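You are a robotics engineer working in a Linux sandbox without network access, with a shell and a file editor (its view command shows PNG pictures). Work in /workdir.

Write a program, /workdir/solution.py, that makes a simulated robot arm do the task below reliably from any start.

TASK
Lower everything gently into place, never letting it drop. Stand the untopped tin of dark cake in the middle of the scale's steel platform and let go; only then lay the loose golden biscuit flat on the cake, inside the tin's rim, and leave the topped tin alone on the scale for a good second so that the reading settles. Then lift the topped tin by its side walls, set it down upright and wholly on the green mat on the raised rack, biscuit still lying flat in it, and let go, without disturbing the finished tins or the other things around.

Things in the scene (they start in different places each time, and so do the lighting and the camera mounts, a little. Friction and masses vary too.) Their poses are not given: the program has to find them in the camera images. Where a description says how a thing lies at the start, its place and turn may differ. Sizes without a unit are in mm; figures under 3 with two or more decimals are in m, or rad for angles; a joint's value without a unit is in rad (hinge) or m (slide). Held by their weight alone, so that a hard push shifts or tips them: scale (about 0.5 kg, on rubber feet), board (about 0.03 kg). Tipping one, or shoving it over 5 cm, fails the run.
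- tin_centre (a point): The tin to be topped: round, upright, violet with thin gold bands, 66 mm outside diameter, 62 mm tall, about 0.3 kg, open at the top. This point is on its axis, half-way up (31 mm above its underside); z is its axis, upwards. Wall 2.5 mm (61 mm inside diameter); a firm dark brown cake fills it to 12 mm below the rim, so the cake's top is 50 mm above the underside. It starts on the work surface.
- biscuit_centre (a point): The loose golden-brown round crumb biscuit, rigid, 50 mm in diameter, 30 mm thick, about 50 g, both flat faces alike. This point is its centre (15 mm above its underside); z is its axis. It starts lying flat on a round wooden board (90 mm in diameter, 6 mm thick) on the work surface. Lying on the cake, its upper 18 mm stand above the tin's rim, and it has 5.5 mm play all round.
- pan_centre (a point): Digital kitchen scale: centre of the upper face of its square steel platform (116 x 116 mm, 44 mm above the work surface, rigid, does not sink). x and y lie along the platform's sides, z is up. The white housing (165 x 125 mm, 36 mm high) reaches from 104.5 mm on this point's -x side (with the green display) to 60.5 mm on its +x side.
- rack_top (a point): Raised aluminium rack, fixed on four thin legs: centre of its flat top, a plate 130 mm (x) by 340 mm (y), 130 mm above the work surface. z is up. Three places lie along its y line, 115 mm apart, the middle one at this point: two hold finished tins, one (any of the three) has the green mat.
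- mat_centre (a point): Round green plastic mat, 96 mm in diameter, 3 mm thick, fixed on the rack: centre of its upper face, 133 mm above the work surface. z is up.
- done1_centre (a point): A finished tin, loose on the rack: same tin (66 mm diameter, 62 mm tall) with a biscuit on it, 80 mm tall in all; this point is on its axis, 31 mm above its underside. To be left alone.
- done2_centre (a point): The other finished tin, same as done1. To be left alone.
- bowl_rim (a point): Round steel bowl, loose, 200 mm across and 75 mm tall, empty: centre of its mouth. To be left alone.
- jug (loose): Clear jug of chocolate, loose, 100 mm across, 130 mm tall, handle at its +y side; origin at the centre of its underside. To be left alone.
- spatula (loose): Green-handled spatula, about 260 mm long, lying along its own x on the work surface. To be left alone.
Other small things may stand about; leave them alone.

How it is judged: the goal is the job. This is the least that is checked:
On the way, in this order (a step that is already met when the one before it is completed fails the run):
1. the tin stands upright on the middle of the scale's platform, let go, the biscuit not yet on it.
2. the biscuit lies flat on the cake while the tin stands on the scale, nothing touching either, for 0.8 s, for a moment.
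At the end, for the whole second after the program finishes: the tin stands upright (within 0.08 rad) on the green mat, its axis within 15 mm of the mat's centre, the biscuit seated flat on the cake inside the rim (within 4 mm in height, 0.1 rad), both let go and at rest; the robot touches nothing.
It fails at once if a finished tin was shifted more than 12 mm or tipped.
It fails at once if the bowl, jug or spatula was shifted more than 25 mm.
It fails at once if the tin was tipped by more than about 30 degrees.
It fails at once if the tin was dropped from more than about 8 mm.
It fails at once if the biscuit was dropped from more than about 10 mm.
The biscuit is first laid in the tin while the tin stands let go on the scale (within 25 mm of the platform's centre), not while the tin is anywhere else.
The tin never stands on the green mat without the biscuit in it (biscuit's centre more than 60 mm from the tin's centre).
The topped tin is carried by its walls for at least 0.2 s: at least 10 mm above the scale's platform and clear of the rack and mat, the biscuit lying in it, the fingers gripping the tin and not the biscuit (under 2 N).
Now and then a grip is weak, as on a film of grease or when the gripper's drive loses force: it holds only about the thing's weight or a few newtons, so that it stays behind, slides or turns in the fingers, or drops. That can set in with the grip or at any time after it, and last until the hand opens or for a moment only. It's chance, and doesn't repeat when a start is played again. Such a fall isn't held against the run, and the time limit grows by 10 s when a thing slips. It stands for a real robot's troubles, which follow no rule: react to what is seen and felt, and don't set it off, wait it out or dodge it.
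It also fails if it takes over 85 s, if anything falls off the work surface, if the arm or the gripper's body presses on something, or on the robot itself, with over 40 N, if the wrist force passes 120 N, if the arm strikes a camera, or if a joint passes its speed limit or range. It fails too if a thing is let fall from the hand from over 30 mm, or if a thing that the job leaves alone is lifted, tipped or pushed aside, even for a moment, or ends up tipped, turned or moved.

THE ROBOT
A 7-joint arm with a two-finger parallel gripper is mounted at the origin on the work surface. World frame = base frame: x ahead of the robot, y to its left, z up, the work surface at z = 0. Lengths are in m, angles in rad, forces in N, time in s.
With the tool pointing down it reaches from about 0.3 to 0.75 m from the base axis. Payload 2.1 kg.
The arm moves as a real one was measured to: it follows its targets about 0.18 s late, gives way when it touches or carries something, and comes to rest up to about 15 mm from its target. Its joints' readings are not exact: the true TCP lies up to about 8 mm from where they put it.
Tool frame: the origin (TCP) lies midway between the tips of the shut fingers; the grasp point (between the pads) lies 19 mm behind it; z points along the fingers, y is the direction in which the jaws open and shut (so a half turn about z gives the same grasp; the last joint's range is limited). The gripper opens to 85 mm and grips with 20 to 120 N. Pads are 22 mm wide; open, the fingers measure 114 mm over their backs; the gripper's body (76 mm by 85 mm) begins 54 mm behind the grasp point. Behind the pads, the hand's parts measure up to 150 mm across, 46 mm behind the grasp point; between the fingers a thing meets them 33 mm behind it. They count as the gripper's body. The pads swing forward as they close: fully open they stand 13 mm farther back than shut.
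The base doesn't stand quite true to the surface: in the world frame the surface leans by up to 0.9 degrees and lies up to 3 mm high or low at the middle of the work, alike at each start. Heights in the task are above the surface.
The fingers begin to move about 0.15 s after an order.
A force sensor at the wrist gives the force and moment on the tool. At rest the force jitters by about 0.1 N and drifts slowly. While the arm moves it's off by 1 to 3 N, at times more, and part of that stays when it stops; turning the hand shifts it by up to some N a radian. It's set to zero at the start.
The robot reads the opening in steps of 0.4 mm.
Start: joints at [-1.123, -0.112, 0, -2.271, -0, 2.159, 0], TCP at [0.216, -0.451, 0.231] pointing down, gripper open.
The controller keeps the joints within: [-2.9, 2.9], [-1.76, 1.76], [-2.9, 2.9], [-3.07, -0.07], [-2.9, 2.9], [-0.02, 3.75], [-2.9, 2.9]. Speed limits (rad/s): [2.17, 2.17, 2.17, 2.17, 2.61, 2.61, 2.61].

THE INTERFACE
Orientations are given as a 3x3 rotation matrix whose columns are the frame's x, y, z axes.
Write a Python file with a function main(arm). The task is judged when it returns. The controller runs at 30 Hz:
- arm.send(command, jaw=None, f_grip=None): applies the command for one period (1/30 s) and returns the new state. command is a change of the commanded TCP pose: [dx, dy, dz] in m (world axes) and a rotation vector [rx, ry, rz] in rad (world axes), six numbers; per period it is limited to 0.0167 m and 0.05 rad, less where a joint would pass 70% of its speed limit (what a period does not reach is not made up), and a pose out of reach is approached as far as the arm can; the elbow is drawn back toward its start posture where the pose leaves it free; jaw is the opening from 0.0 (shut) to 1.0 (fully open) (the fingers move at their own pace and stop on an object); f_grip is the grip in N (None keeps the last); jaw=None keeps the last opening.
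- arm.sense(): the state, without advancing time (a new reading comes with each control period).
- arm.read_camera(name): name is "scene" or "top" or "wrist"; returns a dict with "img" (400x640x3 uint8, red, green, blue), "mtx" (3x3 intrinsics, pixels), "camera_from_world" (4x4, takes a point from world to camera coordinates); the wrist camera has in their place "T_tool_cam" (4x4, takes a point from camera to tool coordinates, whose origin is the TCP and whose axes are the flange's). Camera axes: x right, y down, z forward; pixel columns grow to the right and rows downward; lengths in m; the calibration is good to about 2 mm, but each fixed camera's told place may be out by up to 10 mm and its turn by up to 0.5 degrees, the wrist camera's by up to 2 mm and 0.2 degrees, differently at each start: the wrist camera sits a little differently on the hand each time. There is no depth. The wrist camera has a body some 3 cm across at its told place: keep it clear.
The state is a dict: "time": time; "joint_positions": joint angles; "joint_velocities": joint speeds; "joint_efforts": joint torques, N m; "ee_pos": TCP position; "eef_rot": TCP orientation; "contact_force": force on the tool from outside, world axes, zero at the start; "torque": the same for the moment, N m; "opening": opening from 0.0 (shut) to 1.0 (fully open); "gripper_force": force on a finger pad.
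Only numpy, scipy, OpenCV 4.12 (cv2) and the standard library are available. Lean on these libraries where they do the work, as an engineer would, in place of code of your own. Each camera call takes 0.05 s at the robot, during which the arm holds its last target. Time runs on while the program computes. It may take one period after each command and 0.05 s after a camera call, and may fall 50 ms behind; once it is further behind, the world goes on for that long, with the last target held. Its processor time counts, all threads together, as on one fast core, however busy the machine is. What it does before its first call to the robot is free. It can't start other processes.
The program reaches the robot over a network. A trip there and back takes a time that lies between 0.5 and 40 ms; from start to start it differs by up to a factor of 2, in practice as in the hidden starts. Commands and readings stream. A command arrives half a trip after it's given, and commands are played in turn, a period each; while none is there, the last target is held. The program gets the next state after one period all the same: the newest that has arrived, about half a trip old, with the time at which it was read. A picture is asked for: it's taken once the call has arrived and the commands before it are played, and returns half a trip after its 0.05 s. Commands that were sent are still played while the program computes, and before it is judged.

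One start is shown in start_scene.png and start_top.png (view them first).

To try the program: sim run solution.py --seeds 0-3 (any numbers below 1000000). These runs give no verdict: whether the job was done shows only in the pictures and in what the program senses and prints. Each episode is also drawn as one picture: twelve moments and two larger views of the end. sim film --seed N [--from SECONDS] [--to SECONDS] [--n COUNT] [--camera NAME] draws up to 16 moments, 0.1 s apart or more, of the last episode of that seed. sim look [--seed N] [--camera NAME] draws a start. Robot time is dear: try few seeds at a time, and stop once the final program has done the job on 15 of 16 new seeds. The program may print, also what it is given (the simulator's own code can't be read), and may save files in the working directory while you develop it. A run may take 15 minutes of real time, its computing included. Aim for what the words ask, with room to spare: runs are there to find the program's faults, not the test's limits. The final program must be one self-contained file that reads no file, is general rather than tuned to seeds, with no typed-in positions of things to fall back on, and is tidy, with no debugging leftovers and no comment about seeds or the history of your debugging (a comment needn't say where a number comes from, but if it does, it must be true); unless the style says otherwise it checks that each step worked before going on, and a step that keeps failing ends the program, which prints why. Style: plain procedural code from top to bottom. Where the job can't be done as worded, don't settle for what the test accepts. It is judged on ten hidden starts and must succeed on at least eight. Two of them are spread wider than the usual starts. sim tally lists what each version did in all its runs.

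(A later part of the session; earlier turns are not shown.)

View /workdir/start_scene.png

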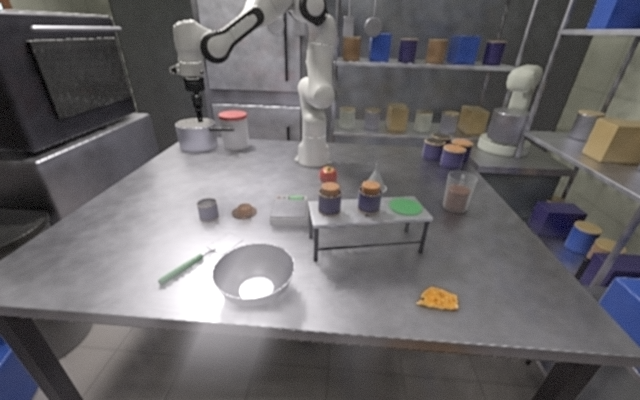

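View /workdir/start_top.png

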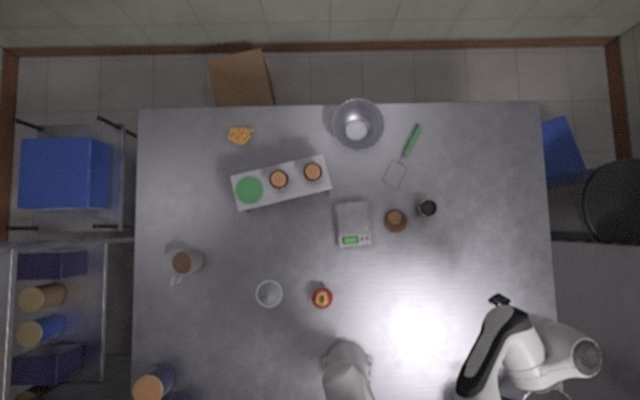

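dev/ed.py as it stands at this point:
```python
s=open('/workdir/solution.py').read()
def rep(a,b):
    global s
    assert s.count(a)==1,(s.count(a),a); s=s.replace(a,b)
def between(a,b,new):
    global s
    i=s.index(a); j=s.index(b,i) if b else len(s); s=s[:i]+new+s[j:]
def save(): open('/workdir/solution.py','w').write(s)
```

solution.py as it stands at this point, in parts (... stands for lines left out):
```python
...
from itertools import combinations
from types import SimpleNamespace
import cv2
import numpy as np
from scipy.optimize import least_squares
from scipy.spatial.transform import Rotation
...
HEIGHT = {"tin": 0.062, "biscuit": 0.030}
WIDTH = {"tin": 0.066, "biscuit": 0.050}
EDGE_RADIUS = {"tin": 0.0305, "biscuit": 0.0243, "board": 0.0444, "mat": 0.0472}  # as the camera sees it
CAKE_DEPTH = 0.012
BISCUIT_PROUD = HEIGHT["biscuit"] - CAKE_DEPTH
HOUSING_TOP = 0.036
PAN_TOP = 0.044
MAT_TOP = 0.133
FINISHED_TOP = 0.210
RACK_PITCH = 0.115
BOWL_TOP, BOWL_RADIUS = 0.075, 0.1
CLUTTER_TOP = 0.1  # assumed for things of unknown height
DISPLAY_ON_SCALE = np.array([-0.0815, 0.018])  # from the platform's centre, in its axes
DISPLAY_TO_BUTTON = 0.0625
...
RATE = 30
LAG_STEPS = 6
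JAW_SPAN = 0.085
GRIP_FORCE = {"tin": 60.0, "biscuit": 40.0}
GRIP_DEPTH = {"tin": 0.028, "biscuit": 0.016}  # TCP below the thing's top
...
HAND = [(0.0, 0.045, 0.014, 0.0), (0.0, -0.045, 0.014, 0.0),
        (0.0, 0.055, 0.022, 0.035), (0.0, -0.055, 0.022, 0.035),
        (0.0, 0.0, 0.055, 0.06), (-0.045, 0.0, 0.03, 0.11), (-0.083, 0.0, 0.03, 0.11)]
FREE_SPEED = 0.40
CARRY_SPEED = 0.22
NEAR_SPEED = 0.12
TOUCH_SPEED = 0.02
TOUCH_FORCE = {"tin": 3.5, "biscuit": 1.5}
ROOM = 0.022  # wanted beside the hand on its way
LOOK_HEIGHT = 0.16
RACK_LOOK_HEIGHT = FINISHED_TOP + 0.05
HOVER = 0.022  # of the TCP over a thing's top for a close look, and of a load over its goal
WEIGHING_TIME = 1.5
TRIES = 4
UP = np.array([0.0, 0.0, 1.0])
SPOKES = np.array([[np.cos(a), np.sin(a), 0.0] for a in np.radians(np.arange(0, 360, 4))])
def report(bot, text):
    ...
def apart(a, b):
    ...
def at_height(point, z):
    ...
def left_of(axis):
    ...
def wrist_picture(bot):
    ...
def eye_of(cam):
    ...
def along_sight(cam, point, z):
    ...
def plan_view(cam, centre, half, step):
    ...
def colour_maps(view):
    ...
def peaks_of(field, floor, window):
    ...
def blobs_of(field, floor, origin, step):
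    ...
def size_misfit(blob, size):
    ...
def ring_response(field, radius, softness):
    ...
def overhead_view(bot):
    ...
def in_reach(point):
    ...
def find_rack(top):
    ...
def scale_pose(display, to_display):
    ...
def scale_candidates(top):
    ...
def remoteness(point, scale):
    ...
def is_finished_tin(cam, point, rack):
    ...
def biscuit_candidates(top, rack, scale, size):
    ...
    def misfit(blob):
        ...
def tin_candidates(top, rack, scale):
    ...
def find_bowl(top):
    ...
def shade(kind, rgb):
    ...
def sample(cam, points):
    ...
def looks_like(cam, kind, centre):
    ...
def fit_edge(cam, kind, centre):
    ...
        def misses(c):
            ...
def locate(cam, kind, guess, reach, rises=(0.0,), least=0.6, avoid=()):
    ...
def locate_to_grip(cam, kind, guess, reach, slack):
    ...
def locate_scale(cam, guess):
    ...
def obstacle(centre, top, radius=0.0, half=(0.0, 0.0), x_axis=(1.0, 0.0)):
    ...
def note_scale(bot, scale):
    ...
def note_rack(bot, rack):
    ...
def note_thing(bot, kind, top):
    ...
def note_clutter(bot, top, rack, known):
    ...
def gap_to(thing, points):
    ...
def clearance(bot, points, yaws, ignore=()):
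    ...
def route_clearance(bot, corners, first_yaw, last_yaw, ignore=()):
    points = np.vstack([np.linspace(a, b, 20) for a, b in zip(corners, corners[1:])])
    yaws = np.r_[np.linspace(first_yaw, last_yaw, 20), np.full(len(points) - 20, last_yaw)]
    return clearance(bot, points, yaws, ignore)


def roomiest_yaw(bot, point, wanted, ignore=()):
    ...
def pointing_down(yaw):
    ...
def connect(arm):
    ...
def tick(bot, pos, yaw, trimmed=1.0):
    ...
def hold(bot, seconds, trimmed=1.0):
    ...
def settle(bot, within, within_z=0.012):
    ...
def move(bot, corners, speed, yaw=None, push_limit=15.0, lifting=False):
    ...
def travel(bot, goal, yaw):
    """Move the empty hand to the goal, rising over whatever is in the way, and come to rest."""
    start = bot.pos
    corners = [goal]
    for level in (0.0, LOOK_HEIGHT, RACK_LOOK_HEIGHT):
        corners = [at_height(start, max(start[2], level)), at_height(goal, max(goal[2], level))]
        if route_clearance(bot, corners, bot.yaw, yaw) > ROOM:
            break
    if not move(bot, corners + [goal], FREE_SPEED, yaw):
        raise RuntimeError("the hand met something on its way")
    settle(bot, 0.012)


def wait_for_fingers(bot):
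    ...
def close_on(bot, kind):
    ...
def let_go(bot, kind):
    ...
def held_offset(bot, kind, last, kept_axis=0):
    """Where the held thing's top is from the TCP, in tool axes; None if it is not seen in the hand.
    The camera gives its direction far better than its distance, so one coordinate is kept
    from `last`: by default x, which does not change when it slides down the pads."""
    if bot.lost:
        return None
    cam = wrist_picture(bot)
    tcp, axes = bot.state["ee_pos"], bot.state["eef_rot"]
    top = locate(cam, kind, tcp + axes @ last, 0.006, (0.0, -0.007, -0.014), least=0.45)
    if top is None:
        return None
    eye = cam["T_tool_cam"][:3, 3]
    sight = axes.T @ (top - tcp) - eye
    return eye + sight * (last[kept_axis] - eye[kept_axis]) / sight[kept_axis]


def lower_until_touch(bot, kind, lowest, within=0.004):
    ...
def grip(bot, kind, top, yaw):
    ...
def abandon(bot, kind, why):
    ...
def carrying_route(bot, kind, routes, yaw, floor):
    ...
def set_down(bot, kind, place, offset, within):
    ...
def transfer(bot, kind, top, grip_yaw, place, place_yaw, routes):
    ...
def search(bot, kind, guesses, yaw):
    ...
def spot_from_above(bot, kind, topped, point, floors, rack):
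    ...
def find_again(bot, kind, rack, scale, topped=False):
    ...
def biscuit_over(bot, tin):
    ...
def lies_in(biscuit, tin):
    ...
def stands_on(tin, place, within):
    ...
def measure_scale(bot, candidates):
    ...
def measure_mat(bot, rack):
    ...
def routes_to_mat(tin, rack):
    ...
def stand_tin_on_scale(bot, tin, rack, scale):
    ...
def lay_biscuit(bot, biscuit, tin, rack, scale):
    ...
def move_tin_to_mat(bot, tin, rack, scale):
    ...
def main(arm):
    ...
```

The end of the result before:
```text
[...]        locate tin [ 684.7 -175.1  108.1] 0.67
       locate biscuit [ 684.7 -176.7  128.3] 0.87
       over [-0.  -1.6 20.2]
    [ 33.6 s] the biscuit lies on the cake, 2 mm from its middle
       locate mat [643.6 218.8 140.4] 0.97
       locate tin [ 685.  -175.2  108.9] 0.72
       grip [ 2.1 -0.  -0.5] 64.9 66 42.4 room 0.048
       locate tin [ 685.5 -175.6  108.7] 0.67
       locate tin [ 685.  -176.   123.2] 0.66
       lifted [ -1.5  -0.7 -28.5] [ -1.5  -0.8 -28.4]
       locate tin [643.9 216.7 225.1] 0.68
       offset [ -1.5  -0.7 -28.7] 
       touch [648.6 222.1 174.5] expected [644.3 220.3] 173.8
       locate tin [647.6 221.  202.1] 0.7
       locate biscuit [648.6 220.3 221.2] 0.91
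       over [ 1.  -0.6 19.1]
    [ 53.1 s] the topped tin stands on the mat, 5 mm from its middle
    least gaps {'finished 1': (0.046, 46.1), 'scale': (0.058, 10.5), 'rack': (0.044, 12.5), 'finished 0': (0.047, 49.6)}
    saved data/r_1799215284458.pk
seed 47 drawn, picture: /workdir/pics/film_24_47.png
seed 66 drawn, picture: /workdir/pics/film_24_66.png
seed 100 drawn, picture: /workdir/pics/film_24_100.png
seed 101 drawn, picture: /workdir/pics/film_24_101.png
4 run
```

```bash
cd /workdir; python3 - <<'E'
import pickle,cv2,numpy as np
ims=[]
for f,ts in [('5298159',[41,43.4,44.6,50.9,52,55.5])]:
    d=pickle.load(open(f'data/r_179921{f}.pk','rb')); S=[x for x in d['shots'] if x[0]=='wrist']
    for t in ts:
        n,c,s=min(S,key=lambda x:abs(x[2]['time']-t))
        im=cv2.resize(c['img'][160:380,210:430,::-1],None,fx=3,fy=3,interpolation=cv2.INTER_CUBIC); cv2.putText(im,'%.1f'%s['time'],(5,20),0,0.6,(0,0,255),2); ims.append(im)
cv2.imwrite('w.png',np.vstack([np.hstack(ims[i:i+3]) for i in range(0,6,3)]))
E
```

View /workdir/w.png

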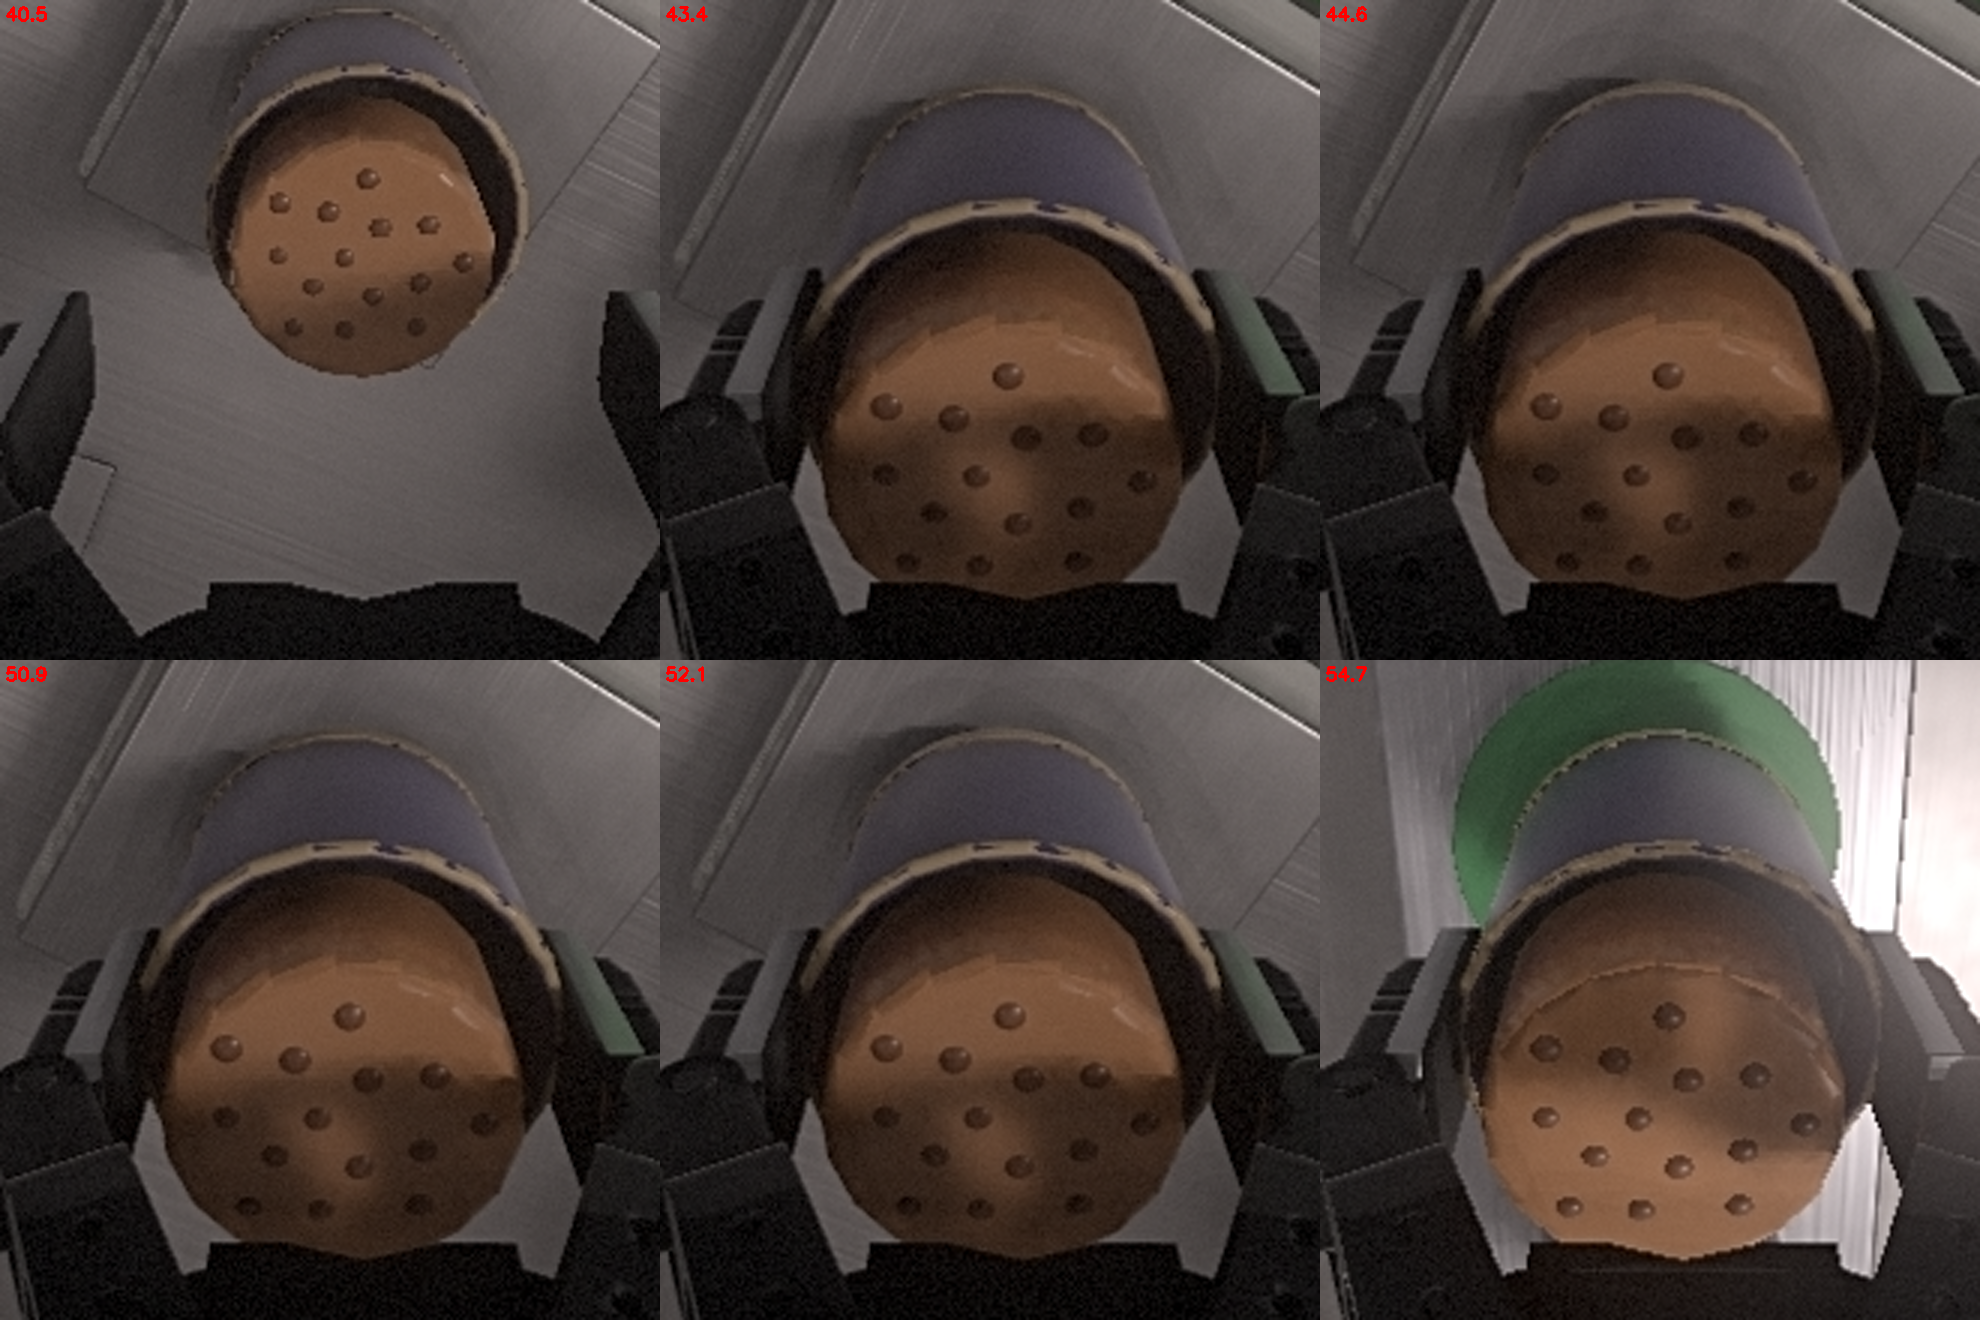

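```bash
cd /workdir/dev; python3 - <<'E'
from ed import *
rep('''    The camera gives its direction far better than its distance, so one coordinate is kept
    from `last`: by default x, which does not change when it slides down the pads."""''','''    The camera gives directions far better than distances, so one coordinate is kept from `last`
    (by default x, which does not change when it slides down the pads) and the others come from
    the direction of its clearest edge: the tin's near one, the biscuit's far one."""''')
rep('''    eye = cam["T_tool_cam"][:3, 3]
    sight =''','''    to_edge = np.array([-1.0 if kind == "tin" else 1.0, 0.0, 0.0]) * EDGE_RADIUS[kind]
    eye = cam["T_tool_cam"][:3, 3] - to_edge
    sight =''')
rep('''        if route_clearance(bot, corners, bot.yaw, yaw) > ROOM:''','''        if route_clearance(bot, corners - UP * 0.015, bot.yaw, yaw) > ROOM:''')
rep('''    start = bot.pos
    corners = [goal]
''','''    start = bot.pos
''')
rep('''    points = np.vstack([np.linspace(a, b, 20) for a, b in zip(corners, corners[1:])])''','''    """Least clearance along straight legs, with the hand turning on the first."""
    points = np.vstack([np.linspace(a, b, 20) for a, b in zip(corners, corners[1:])])''')
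save()
E
cd ..; cat > dev/slide.py <<'E'
import sys; sys.path.insert(0,'/workdir')
from solution import *
import solution; solution.print=lambda *a:None
import pickle,glob
np.set_printoptions(precision=1,suppress=True,floatmode='fixed',linewidth=200)
R={'tin':[],'biscuit':[]}
for f in sorted(glob.glob('data/r_*')):
    o=None
    for nm,c,s in pickle.load(open(f,'rb'))['shots']:
        if nm!='wrist': continue
        if not 0.5<s['opening']<0.8 or s['gripper_force']<5: o=None; continue
        k='tin' if s['opening']>.7 else 'biscuit'
        bot=SimpleNamespace(arm=SimpleNamespace(read_camera=lambda n:c,sense=lambda:s),lost=False)
        if o is None: o=held_offset(bot,k,np.array([0,0,-GRIP_DEPTH[k]]),2)
        else:
            r=held_offset(bot,k,o); R[k].append(np.full(3,np.nan) if r is None else (r-o)*1000)
for k in R:
    a=np.array(R[k]); print(k,len(a),np.isnan(a[:,0]).sum(),np.nanstd(a,0),np.nanmax(abs(a),0),np.sort(a[:,2])[-5:])
E
python3 dev/slide.py
```

```bash
cd /workdir; grep -v "# DEV" solution.py | cat -n | sed -n '1,900p' > /tmp/a.txt; wc -l /tmp/a.txt; sed -n '330,830p' /tmp/a.txt | cut -c8-
```

```text
tin 84 0 [0.0 0.2 0.5] [0.0 1.0 3.5] [0.4 0.4 0.4 1.2 3.5]
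biscuit 60 0 [0.0 0.2 0.3] [0.0 0.9 1.5] [0.5 0.6 0.6 0.7 1.5]
```

```text
900 /tmp/a.txt
    half = reach + radius + 0.005
    border = int(radius / step) + 4
    peaks = []
    for rise in rises:
        view, origin = plan_view(cam, guess + UP * rise, (half, half), step)
        response = ring_response(shade(kind, view), radius / step, 0.02)[border:-border, border:-border]
        peaks += [(response[cell], origin + np.r_[np.add(cell, border), 0] * step)
                  for cell in peaks_of(response, 0.15, 9)[:3]]
    starts = [start for _, start in sorted(peaks, key=lambda peak: -peak[0])
              if all(apart(along_sight(cam, start, other[2]), other) > 0.04 for other in avoid)]
    best, best_share = None, least
    for start in [guess] + starts[:6]:
        centre, share = fit_edge(cam, kind, start)
        plausible = (apart(centre, guess) < 1.4 * reach + 0.004
                     and np.abs(centre[2] - guess[2] - np.array(rises)).min() < 0.01)
        if share > best_share and plausible and looks_like(cam, kind, centre):
            best, best_share = centre, share
    return best


def locate_to_grip(cam, kind, guess, reach, slack):
    """Like `locate`, for a thing whose height is known to about `slack`. A biscuit shows poorly
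    against its board, so its height is taken from the board if it lies on it."""
    top = locate(cam, kind, guess, reach, (0.0, -slack, slack), least=0.45)
    if top is None or kind != "biscuit" or top[2] > PAN_TOP + 0.01:
        return top
    board = locate(cam, "board", top - UP * HEIGHT[kind], 0.025, (0.0, -0.006), least=0.45)
    return top if board is None else along_sight(cam, top, board[2] + HEIGHT[kind])


def locate_scale(cam, guess):
    """Scale pose from its display and red button, whose spacing gives their height; or None."""
    step = 0.001
    view, origin = plan_view(cam, at_height(guess, HOUSING_TOP), (0.14, 0.14), step)
    maps = colour_maps(view)
    displays = [b for b in blobs_of(maps.green, 0.1, origin, step) if size_misfit(b, (0.023, 0.057)) < 0.5]
    buttons = [b for b in blobs_of(maps.red, 0.15, origin, step) if size_misfit(b, 0.012) < 0.8]
    eye = eye_of(cam)
    for display in displays:
        for button in buttons:
            spacing = apart(display.centre, button.centre)
            direction = (display.centre - button.centre)[:2] / spacing
            if abs(spacing - DISPLAY_TO_BUTTON) < 0.006 and abs(direction @ display.axis) > 0.97:
                return scale_pose(eye + (display.centre - eye) * DISPLAY_TO_BUTTON / spacing, direction)
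    return None


# ---------------------------------------------------------------- keeping clear

def obstacle(centre, top, radius=0.0, half=(0.0, 0.0), x_axis=(1.0, 0.0)):
    """An upright box with rounded corners; a cylinder if only the radius is given."""
    return SimpleNamespace(centre=np.array(centre[:2]), top=top, radius=radius, half=half,
                           axes=np.array([x_axis, left_of(x_axis)]))


def note_scale(bot, scale):
    bot.obstacles["scale"] = obstacle(scale.pan[:2] - 0.022 * scale.x_axis, PAN_TOP,
                                      half=(0.083, 0.063), x_axis=scale.x_axis)


def note_rack(bot, rack):
    bot.obstacles["rack"] = obstacle(rack.centre, MAT_TOP, half=(0.17, 0.065), x_axis=rack.line)
    for number, tin in enumerate(rack.tins):
        bot.obstacles[f"finished {number}"] = obstacle(tin, FINISHED_TOP, WIDTH["tin"] / 2)


def note_thing(bot, kind, top):
    for name in [name for name in bot.obstacles if name.startswith("clutter")]:
        if apart(bot.obstacles[name].centre, top) < 0.04:
            del bot.obstacles[name]
    bot.obstacles[kind] = obstacle(top, top[2], WIDTH[kind] / 2)


def note_clutter(bot, top, rack, known):
    """Note the bowl, and every strongly coloured thing that is not at one of the known places."""
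    bot.obstacles["bowl"] = obstacle(find_bowl(top), BOWL_TOP, BOWL_RADIUS)
    for number, blob in enumerate(top.warm):
        if (blob.size[0] > 0.04 and top.maps.warm[blob.mask].mean() > 0.2
                and not is_finished_tin(top.cam, blob.centre, rack)
                and all(apart(blob.centre, place) > 0.06 for place in known)):
            bot.obstacles[f"clutter {number}"] = obstacle(blob.centre, CLUTTER_TOP, blob.size[1] / 2)


def gap_to(thing, points):
    """Least sideways distance from an obstacle to any of the points."""
    outside = np.maximum(np.abs((points - thing.centre) @ thing.axes.T) - thing.half, 0)
    return np.linalg.norm(outside, axis=1).min() - thing.radius


def clearance(bot, points, yaws, ignore=()):
    """Least sideways gap between the hand, with what it holds, and anything tall enough to meet it."""
    points, yaws = np.atleast_2d(points), np.atleast_1d(yaws)
    forward = np.column_stack([np.cos(yaws), np.sin(yaws)])
    sideways = np.column_stack([np.sin(yaws), -np.cos(yaws)])
    parts = list(HAND)
    if bot.held:
        parts.append((0.0, 0.0, WIDTH[bot.held] / 2, GRIP_DEPTH[bot.held] - HEIGHT[bot.held]))
    least = 1.0
    for x, y, radius, underside in parts:
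        centres = points[:, :2] + x * forward + y * sideways
        for name, thing in bot.obstacles.items():
            low = points[:, 2] + underside < thing.top + 0.008
            if name not in ignore and low.any():
                least = min(least, gap_to(thing, centres[low]) - radius)
    return least


def route_clearance(bot, corners, first_yaw, last_yaw, ignore=()):
    """Least clearance along straight legs, with the hand turning on the first."""
    points = np.vstack([np.linspace(a, b, 20) for a, b in zip(corners, corners[1:])])
    yaws = np.r_[np.linspace(first_yaw, last_yaw, 20), np.full(len(points) - 20, last_yaw)]
    return clearance(bot, points, yaws, ignore)


def roomiest_yaw(bot, point, wanted, ignore=()):
    """The turn of the hand nearest to `wanted` that leaves it room at this TCP position."""
    yaws = np.arctan2(point[1], point[0]) + np.linspace(-2.1, 2.1, 43)
    return max(yaws, key=lambda yaw: min(clearance(bot, point, yaw, ignore), 0.04) - 0.006 * abs(yaw - wanted))


# ---------------------------------------------------------------- moving

def pointing_down(yaw):
    c, s = np.cos(yaw), np.sin(yaw)
    return np.array([[c, s, 0.0], [s, -c, 0.0], [0.0, 0.0, -1.0]])


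def connect(arm):
    state = arm.sense()
    pos, rot = np.array(state["ee_pos"]), np.array(state["eef_rot"])
    yaw = np.arctan2(rot[1, 0], rot[0, 0])
    return SimpleNamespace(arm=arm, state=state, pos=pos, yaw=yaw, home=pos, home_yaw=yaw,
                           sent_pos=pos, sent_rot=rot,
                           past=[(pos, yaw)] * 2 * LAG_STEPS, trim=np.zeros(6), jaw=1.0, force=40.0,
                           speed=0.0, held=None, lost=False, weak=False, parted_at=pos, obstacles={})


def tick(bot, pos, yaw, trimmed=1.0):
    """One control period. The command is the wanted pose plus a trim that integrates the arm's
    tracking error while it moves slowly; `trimmed` switches that off, wholly or axis by axis."""
    bot.pos, bot.yaw = pos, yaw
    bot.past = bot.past[1:] + [(pos, yaw)]
    due_pos, due_yaw = bot.past[-1 - LAG_STEPS]
    error = np.r_[due_pos - bot.state["ee_pos"],
                  Rotation.from_matrix(pointing_down(due_yaw) @ bot.state["eef_rot"].T).as_rotvec()]
    pace = (np.linalg.norm(pos - bot.past[0][0]) + 0.1 * abs(yaw - bot.past[0][1])) * RATE / len(bot.past)
    gain = (0.14 if bot.speed < 0.002 else 0.07) / (1 + (pace / 0.06) ** 2)  # higher while friction holds it
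    limit = np.array([0.025, 0.025, 0.025, 0.06, 0.06, 0.06])
    bot.trim = np.clip(bot.trim + gain * np.asarray(trimmed) * error, -limit, limit)
    target_pos = pos + bot.trim[:3]
    target_rot = Rotation.from_rotvec(bot.trim[3:]).as_matrix() @ pointing_down(yaw)
    command = np.r_[target_pos - bot.sent_pos, Rotation.from_matrix(target_rot @ bot.sent_rot.T).as_rotvec()]
    before = bot.state["ee_pos"]
    bot.state = bot.arm.send(command, jaw=bot.jaw, f_grip=bot.force)
    bot.speed = (bot.speed + np.linalg.norm(bot.state["ee_pos"] - before) * RATE) / 2
    bot.sent_pos, bot.sent_rot = target_pos, target_rot
    if bot.held and not bot.lost and bot.state["opening"] * JAW_SPAN < WIDTH[bot.held] - 0.008:
        bot.lost, bot.parted_at = True, bot.past[0][0]
    if bot.held and bot.state["gripper_force"] < GRIP_FORCE[bot.held] / 2:
        bot.weak = True


def hold(bot, seconds, trimmed=1.0):
    """Stay put. Returns the mean upward force on the tool."""
    forces = []
    for _ in range(round(seconds * RATE)):
        tick(bot, bot.pos, bot.yaw, trimmed)
        forces.append(bot.state["contact_force"][2])
    return np.mean(forces)


def settle(bot, within, within_z=0.012):
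    """Wait until the TCP is nearly still and this close, sideways and in height, to its goal."""
    for _ in range(2 * RATE):
        off_z = abs(bot.state["ee_pos"][2] - bot.pos[2])
        tick(bot, bot.pos, bot.yaw, (1, 1, off_z > within_z / 2, 1, 1, 1))
        if bot.lost or (apart(bot.state["ee_pos"], bot.pos) < within and off_z < within_z and bot.speed < 0.01):
            return


def move(bot, corners, speed, yaw=None, push_limit=15.0, lifting=False):
    """Move smoothly through the corners, turning on the first leg that has a sideways part.
    Stops and returns False if the load is lost, if something pushes up on the hand,
    or if the grip weakens while `lifting` and still over the starting place."""
    start, start_yaw = bot.pos, bot.yaw
    turn = 0.0 if yaw is None else yaw - start_yaw
    legs = np.diff(np.vstack([start, corners]), axis=0)
    turns = np.zeros(len(legs))
    turns[np.argmax(np.linalg.norm(legs[:, :2], axis=1) > 0.002)] = turn
    lengths = np.linalg.norm(legs, axis=1)
    times = np.max([1.5 * lengths / speed, 1.5 * np.abs(turns) / 1.3,
                    np.sqrt(1.5 * lengths / speed), np.full(len(legs), 0.05)], axis=0)
    begins = np.r_[0.0, np.cumsum(0.8 * times[:-1])]
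    free_force = bot.state["contact_force"][2]
    for count in range(1, int((begins + times).max() * RATE) + 2):
        done = np.clip((count / RATE - begins) / times, 0, 1)
        done = done * done * (3 - 2 * done)
        tick(bot, start + done @ legs, start_yaw + done @ turns)
        if bot.lost or bot.state["contact_force"][2] - free_force > push_limit:
            return False
        if lifting and bot.weak and apart(bot.pos, start) < 0.01:
            return False
    return True


def travel(bot, goal, yaw):
    """Move the empty hand to the goal, rising over whatever is in the way, and come to rest."""
    start = bot.pos
    for level in (0.0, LOOK_HEIGHT, RACK_LOOK_HEIGHT):
        corners = [at_height(start, max(start[2], level)), at_height(goal, max(goal[2], level))]
        if route_clearance(bot, corners - UP * 0.015, bot.yaw, yaw) > ROOM:
            break
    if not move(bot, corners + [goal], FREE_SPEED, yaw):
        raise RuntimeError("the hand met something on its way")
    settle(bot, 0.012)


def wait_for_fingers(bot):
    hold(bot, 0.2, trimmed=0.0)
    for _ in range(15):
        before = bot.state["opening"]
        hold(bot, 0.1, trimmed=0.0)
        if abs(bot.state["opening"] - before) < 0.008:
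            return


def close_on(bot, kind):
    """Close the fingers, slowly over the last part. Returns the width at which they stop."""
    bot.force = GRIP_FORCE[kind]
    for width in np.linspace(WIDTH[kind] + 0.008, WIDTH[kind] - 0.006, 14):
        bot.jaw = width / JAW_SPAN
        tick(bot, bot.pos, bot.yaw, trimmed=0.0)
    bot.jaw = 0.0
    wait_for_fingers(bot)
    return bot.state["opening"] * JAW_SPAN


def let_go(bot, kind):
    """Stop pressing down, open the hand, and raise it just clear of the thing."""
    if not bot.lost:
        bot.parted_at = bot.pos = at_height(bot.pos, bot.state["ee_pos"][2])
        bot.trim[2] = np.clip(bot.sent_pos[2] - bot.pos[2], -0.002, 0.0)
    bot.held, bot.lost, bot.weak, bot.jaw = None, False, False, 1.0
    wait_for_fingers(bot)
    move(bot, [bot.pos + UP * (GRIP_DEPTH[kind] + HOVER)], CARRY_SPEED)
    settle(bot, 0.012)


# ---------------------------------------------------------------- picking and placing

def held_offset(bot, kind, last, kept_axis=0):
    """Where the held thing's top is from the TCP, in tool axes; None if it is not seen in the hand.
    The camera gives directions far better than distances, so one coordinate is kept from `last`
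    (by default x, which does not change when it slides down the pads) and the others come from
    the direction of its clearest edge: the tin's near one, the biscuit's far one."""
    if bot.lost:
        return None
    cam = wrist_picture(bot)
    tcp, axes = bot.state["ee_pos"], bot.state["eef_rot"]
    top = locate(cam, kind, tcp + axes @ last, 0.006, (0.0, -0.007, -0.014), least=0.45)
    if top is None:
        return None
    to_edge = np.array([-1.0 if kind == "tin" else 1.0, 0.0, 0.0]) * EDGE_RADIUS[kind]
    eye = cam["T_tool_cam"][:3, 3] - to_edge
    sight = axes.T @ (top - tcp) - eye
    return eye + sight * (last[kept_axis] - eye[kept_axis]) / sight[kept_axis]


def lower_until_touch(bot, kind, lowest, within=0.004):
    """Lower slowly, pausing while more than `within` off to the side, until the load stands
    on something. Returns False if that has not happened at TCP height `lowest`."""
    free_force = hold(bot, 0.2, (1, 1, 0, 1, 1, 1))
    forces = [free_force] * 3
    patience = 2 * RATE
    while bot.state["ee_pos"][2] > lowest and bot.pos[2] > lowest - 0.015 and not bot.lost:
        support = np.mean(forces[-3:]) - free_force
        if support > TOUCH_FORCE[kind]:
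            if hold(bot, 0.15, trimmed=0.0) - free_force > 0.7 * TOUCH_FORCE[kind]:
                return True
            forces = [free_force] * 3
        touching = support > TOUCH_FORCE[kind] / 2
        pause = not touching and patience > 0 and apart(bot.state["ee_pos"], bot.pos) > within
        patience -= pause
        tick(bot, bot.pos - UP * TOUCH_SPEED / RATE * (0.3 if pause else 1.0), bot.yaw,
             0.0 if touching else (1, 1, 0, 1, 1, 1))
        forces.append(bot.state["contact_force"][2])
    return False


def grip(bot, kind, top, yaw):
    """Close the hand on the thing whose top was seen at `top`.
    Returns its offset in the hand, or None, with the hand open and raised again, if that failed."""
    yaw = roomiest_yaw(bot, top - UP * GRIP_DEPTH[kind], yaw, ignore=(kind,))
    if clearance(bot, top - UP * GRIP_DEPTH[kind], yaw, ignore=(kind,)) < -0.015:
        raise RuntimeError(f"there is no room for the hand round the {kind}")
    if apart(bot.pos, top) > 0.03 or abs(yaw - bot.yaw) > 0.4:
        travel(bot, top + UP * 0.06, yaw)
    move(bot, [top + UP * HOVER], CARRY_SPEED, yaw)
    settle(bot, 0.008)
    cam = wrist_picture(bot)
    top = locate_to_grip(cam, kind, top, 0.012, 0.005)
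    if top is None:
        return abandon(bot, kind, f"the {kind} is not seen under the hand")
    tin = bot.obstacles["tin"]
    if kind == "biscuit" and apart(top, tin.centre) < tin.radius:  # keep the fingertips above the rim
        top = along_sight(cam, top, max(top[2], tin.top + BISCUIT_PROUD))
    goal = top - UP * GRIP_DEPTH[kind]
    move(bot, [top + UP * 0.01], NEAR_SPEED)
    settle(bot, 0.004)
    if not move(bot, [goal], NEAR_SPEED / 2, push_limit=6.0):
        return abandon(bot, kind, f"the fingers met something on the way down to the {kind}")
    settle(bot, 0.002, 0.0015)
    width = close_on(bot, kind)
    if abs(width - WIDTH[kind]) > 0.006:
        return abandon(bot, kind, f"the fingers stopped at {width * 1000:.0f} mm, which is not the {kind}")
    if bot.state["gripper_force"] < GRIP_FORCE[kind] / 2:
        return abandon(bot, kind, f"the grip on the {kind} is weak")
    bot.held = kind
    expected = bot.state["eef_rot"].T @ (top - bot.state["ee_pos"])
    offset = held_offset(bot, kind, expected, kept_axis=2)
    return expected if offset is None else offset


def abandon(bot, kind, why):
    report(bot, why)
    let_go(bot, kind)


def carrying_route(bot, kind, routes, yaw, floor):
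    """The corners of the first route that has room, as low as it can be above `floor`."""
    hang = HEIGHT[kind] - GRIP_DEPTH[kind]
    lowest = max(floor + HOVER + hang, bot.pos[2])
    options = [[at_height(point, max(level, lowest)) for point in [bot.pos] + route]
               for level in (lowest, 0.13 + hang, FINISHED_TOP + 0.03 + hang) for route in routes]
    gaps = [min(route_clearance(bot, corners, bot.yaw, yaw, ignore=(kind,)), ROOM) for corners in options]
    return options[int(np.argmax(gaps))]


def set_down(bot, kind, place, offset, within):
    """Line the load up over `place`, to `within` sideways, lower it until it stands there,
    and let go. Returns False if it slipped out of the hand first."""
    for _ in range(TRIES):
        settle(bot, 0.01)
        seen = held_offset(bot, kind, offset)
        offset = offset if seen is None else seen
        if kind == "biscuit":
            rim = locate(wrist_picture(bot), "tin", place + UP * CAKE_DEPTH, 0.01, least=0.5)
            place = place if rim is None else rim - UP * CAKE_DEPTH
        standing = place + UP * HEIGHT[kind] - pointing_down(bot.yaw) @ offset
        gap = 0.014 + (CAKE_DEPTH if kind == "biscuit" else 0.0)
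        move(bot, [at_height(standing, min(bot.pos[2], standing[2] + gap))], NEAR_SPEED / 2, push_limit=6.0)
        settle(bot, 1.5 * within)
        touched = not bot.lost and lower_until_touch(bot, kind, standing[2] - 0.025, within)
        if bot.lost:
            abandon(bot, kind, f"the {kind} slipped out of the hand")
            return False
        if not touched:
            raise RuntimeError(f"nothing was felt under the {kind}, so it is not let go")
        if kind == "tin" or bot.state["ee_pos"][2] < standing[2] + 0.008:
            let_go(bot, kind)
            return True
        report(bot, "the biscuit came down on the rim")
        move(bot, [standing + UP * (CAKE_DEPTH + HOVER)], NEAR_SPEED)
    raise RuntimeError("the biscuit keeps coming down on the rim")


def transfer(bot, kind, top, grip_yaw, place, place_yaw, routes):
    """One try at moving the thing seen at `top` onto `place`. Returns whether it was felt to
    stand there. Either way the hand ends open, above where the thing was let go or lost."""
    offset = grip(bot, kind, top, grip_yaw)
    if offset is None:
        return False
    home = at_height(bot.pos, bot.state["ee_pos"][2])
    move(bot, [home + UP * 0.016], NEAR_SPEED / 2, lifting=True)
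    settle(bot, 0.008)
    lifted = None if bot.weak else held_offset(bot, kind, offset)
    firm = lifted is not None and lifted[2] - offset[2] < 0.004
    floor = place[2] + (CAKE_DEPTH if kind == "biscuit" else 0.0)
    if firm and move(bot, carrying_route(bot, kind, routes, place_yaw, floor), CARRY_SPEED, place_yaw, lifting=True):
        return set_down(bot, kind, place, lifted, 0.003 if kind == "tin" else 0.0015)
    if bot.lost:
        abandon(bot, kind, f"the {kind} slipped out of the hand")
    elif apart(bot.pos, home) < 0.02:
        report(bot, f"the grip on the {kind} does not hold; putting it back")
        move(bot, [at_height(home, min(bot.pos[2], home[2] + HOVER))], NEAR_SPEED, push_limit=4.0)
        lower_until_touch(bot, kind, home[2] + 0.001)
        let_go(bot, kind)
    else:
        raise RuntimeError(f"the {kind} met something on its way")
    return False


# ---------------------------------------------------------------- looking for things

def search(bot, kind, guesses, yaw):
    """Look at the guesses from above, at the best one from two sides, until the thing is seen.
    Returns its top."""
    looks = [(guess, turn) for guess in guesses[:1] for turn in (yaw, yaw - 1.0)]
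    for guess, turn in looks + [(guess, yaw) for guess in guesses[1:TRIES]]:
        turn = roomiest_yaw(bot, guess - UP * GRIP_DEPTH[kind], turn, ignore=(kind,))
        travel(bot, at_height(guess, LOOK_HEIGHT), turn)
        top = locate_to_grip(wrist_picture(bot), kind, guess, 0.07, 0.01)
        if top is not None:
            note_thing(bot, kind, top)
            return top
    raise RuntimeError(f"the {kind} cannot be found")


def spot_from_above(bot, kind, topped, point, floors, rack):
    """Top of the thing if it stands on one of these floors near `point`; or None.
    A topped tin is found by its biscuit first."""
    near_rack = gap_to(bot.obstacles["rack"], point[None, :2]) < 0.12
    travel(bot, at_height(point, RACK_LOOK_HEIGHT if near_rack else LOOK_HEIGHT + 0.02), bot.yaw)
    cam = wrist_picture(bot)
    tops = np.array([floor + HEIGHT[kind] for floor in floors if floor + HEIGHT[kind] < bot.pos[2]])
    proud = BISCUIT_PROUD if topped else 0.0
    levels = np.concatenate([tops + proud + error for error in (-0.007, 0.0, 0.007)])
    top = locate(cam, "biscuit" if topped else kind, at_height(point, 0.0), 0.14, levels,
                 least=0.55, avoid=rack.tins)
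    if top is None or not topped:
        return top
    rim_height = tops[np.abs(tops + proud - top[2]).argmin()]
    guess = along_sight(cam, top, rim_height + proud) - UP * proud
    return locate(cam, "tin", guess, 0.01, (0.0, -0.007, 0.007), least=0.45)


def find_again(bot, kind, rack, scale, topped=False):
    """Find the thing after the hand has let go of it or lost it: right under the hand,
    else round where they parted, else with the overhead camera. Returns its top."""
    floors = [0.0, scale.pan[2], rack.mat[2] if topped else HOUSING_TOP]
    under_hand, top = bot.pos - UP * HOVER, None
    if any(abs(under_hand[2] - HEIGHT[kind] - floor) < 0.02 for floor in floors):
        top = locate_to_grip(wrist_picture(bot), kind, under_hand, 0.012, 0.005)
    if top is None:
        top = spot_from_above(bot, kind, topped, bot.parted_at, floors, rack)
    if top is None:
        travel(bot, bot.home, bot.home_yaw)
        view = overhead_view(bot)
        if kind == "tin" and not topped:
            guesses = tin_candidates(view, rack, scale)
        else:
            guesses = biscuit_candidates(view, rack, scale, 0.055)
        for guess in guesses[:2]:
            if top is None:
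                top = spot_from_above(bot, kind, topped, guess, floors, rack)
    if top is None:
        raise RuntimeError(f"the {kind} is not found standing level anywhere")
    note_thing(bot, kind, top + UP * (BISCUIT_PROUD if topped else 0.0))
    return top


def biscuit_over(bot, tin):
    """The biscuit's top if it is seen in or on the tin below the hand, else None."""
    cam = wrist_picture(bot)
    lying = tin + UP * BISCUIT_PROUD
    top = locate(cam, "biscuit", lying, 0.025, (0.0, 0.007, 0.014), least=0.4)
    return None if top is None else along_sight(cam, top, max(top[2], lying[2]))


def lies_in(biscuit, tin):
    return biscuit is not None and apart(biscuit, tin) < 0.009 and biscuit[2] < tin[2] + BISCUIT_PROUD + 0.007


def stands_on(tin, place, within):
    return apart(tin, place) < within and abs(tin[2] - HEIGHT["tin"] - place[2]) < 0.012


# ---------------------------------------------------------------- the job

def measure_scale(bot, candidates):
    """The scale's exact pose, with the turn of the hand that has room over it."""
    for guess in candidates[:TRIES]:
        yaw = roomiest_yaw(bot, guess.pan + UP * (HEIGHT["tin"] - GRIP_DEPTH["tin"]), 0.5)
        travel(bot, at_height(guess.pan, LOOK_HEIGHT), yaw)
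        scale = locate_scale(wrist_picture(bot), guess.pan)
        if scale is not None:
            scale.yaw = yaw
            note_scale(bot, scale)
            return scale
    raise RuntimeError("the scale cannot be found")


def measure_mat(bot, rack):
    """Put the mat's exact place into `rack`, with a turn of the hand that keeps the jaws across it."""
    rack.yaw = np.arctan2(rack.line[1], rack.line[0])
    for extra in (0.0, 0.03):
        travel(bot, at_height(rack.mat, RACK_LOOK_HEIGHT + extra), rack.yaw)
        mat = locate(wrist_picture(bot), "mat", rack.mat, 0.05, (0.0, -0.01, 0.01))
        if mat is not None:
            shift = at_height(mat - rack.mat, 0.0)
            rack.mat, rack.centre = mat, rack.centre + shift[:2]
            rack.tins = [tin + shift for tin in rack.tins]
            note_rack(bot, rack)
            return
    raise RuntimeError("the mat cannot be found")


def routes_to_mat(tin, rack):
    """Straight to the mat, or else along one side of the rack and in from there,
    so that the tin need not pass over the finished ones."""
    side = left_of(rack.line) * 0.135
```

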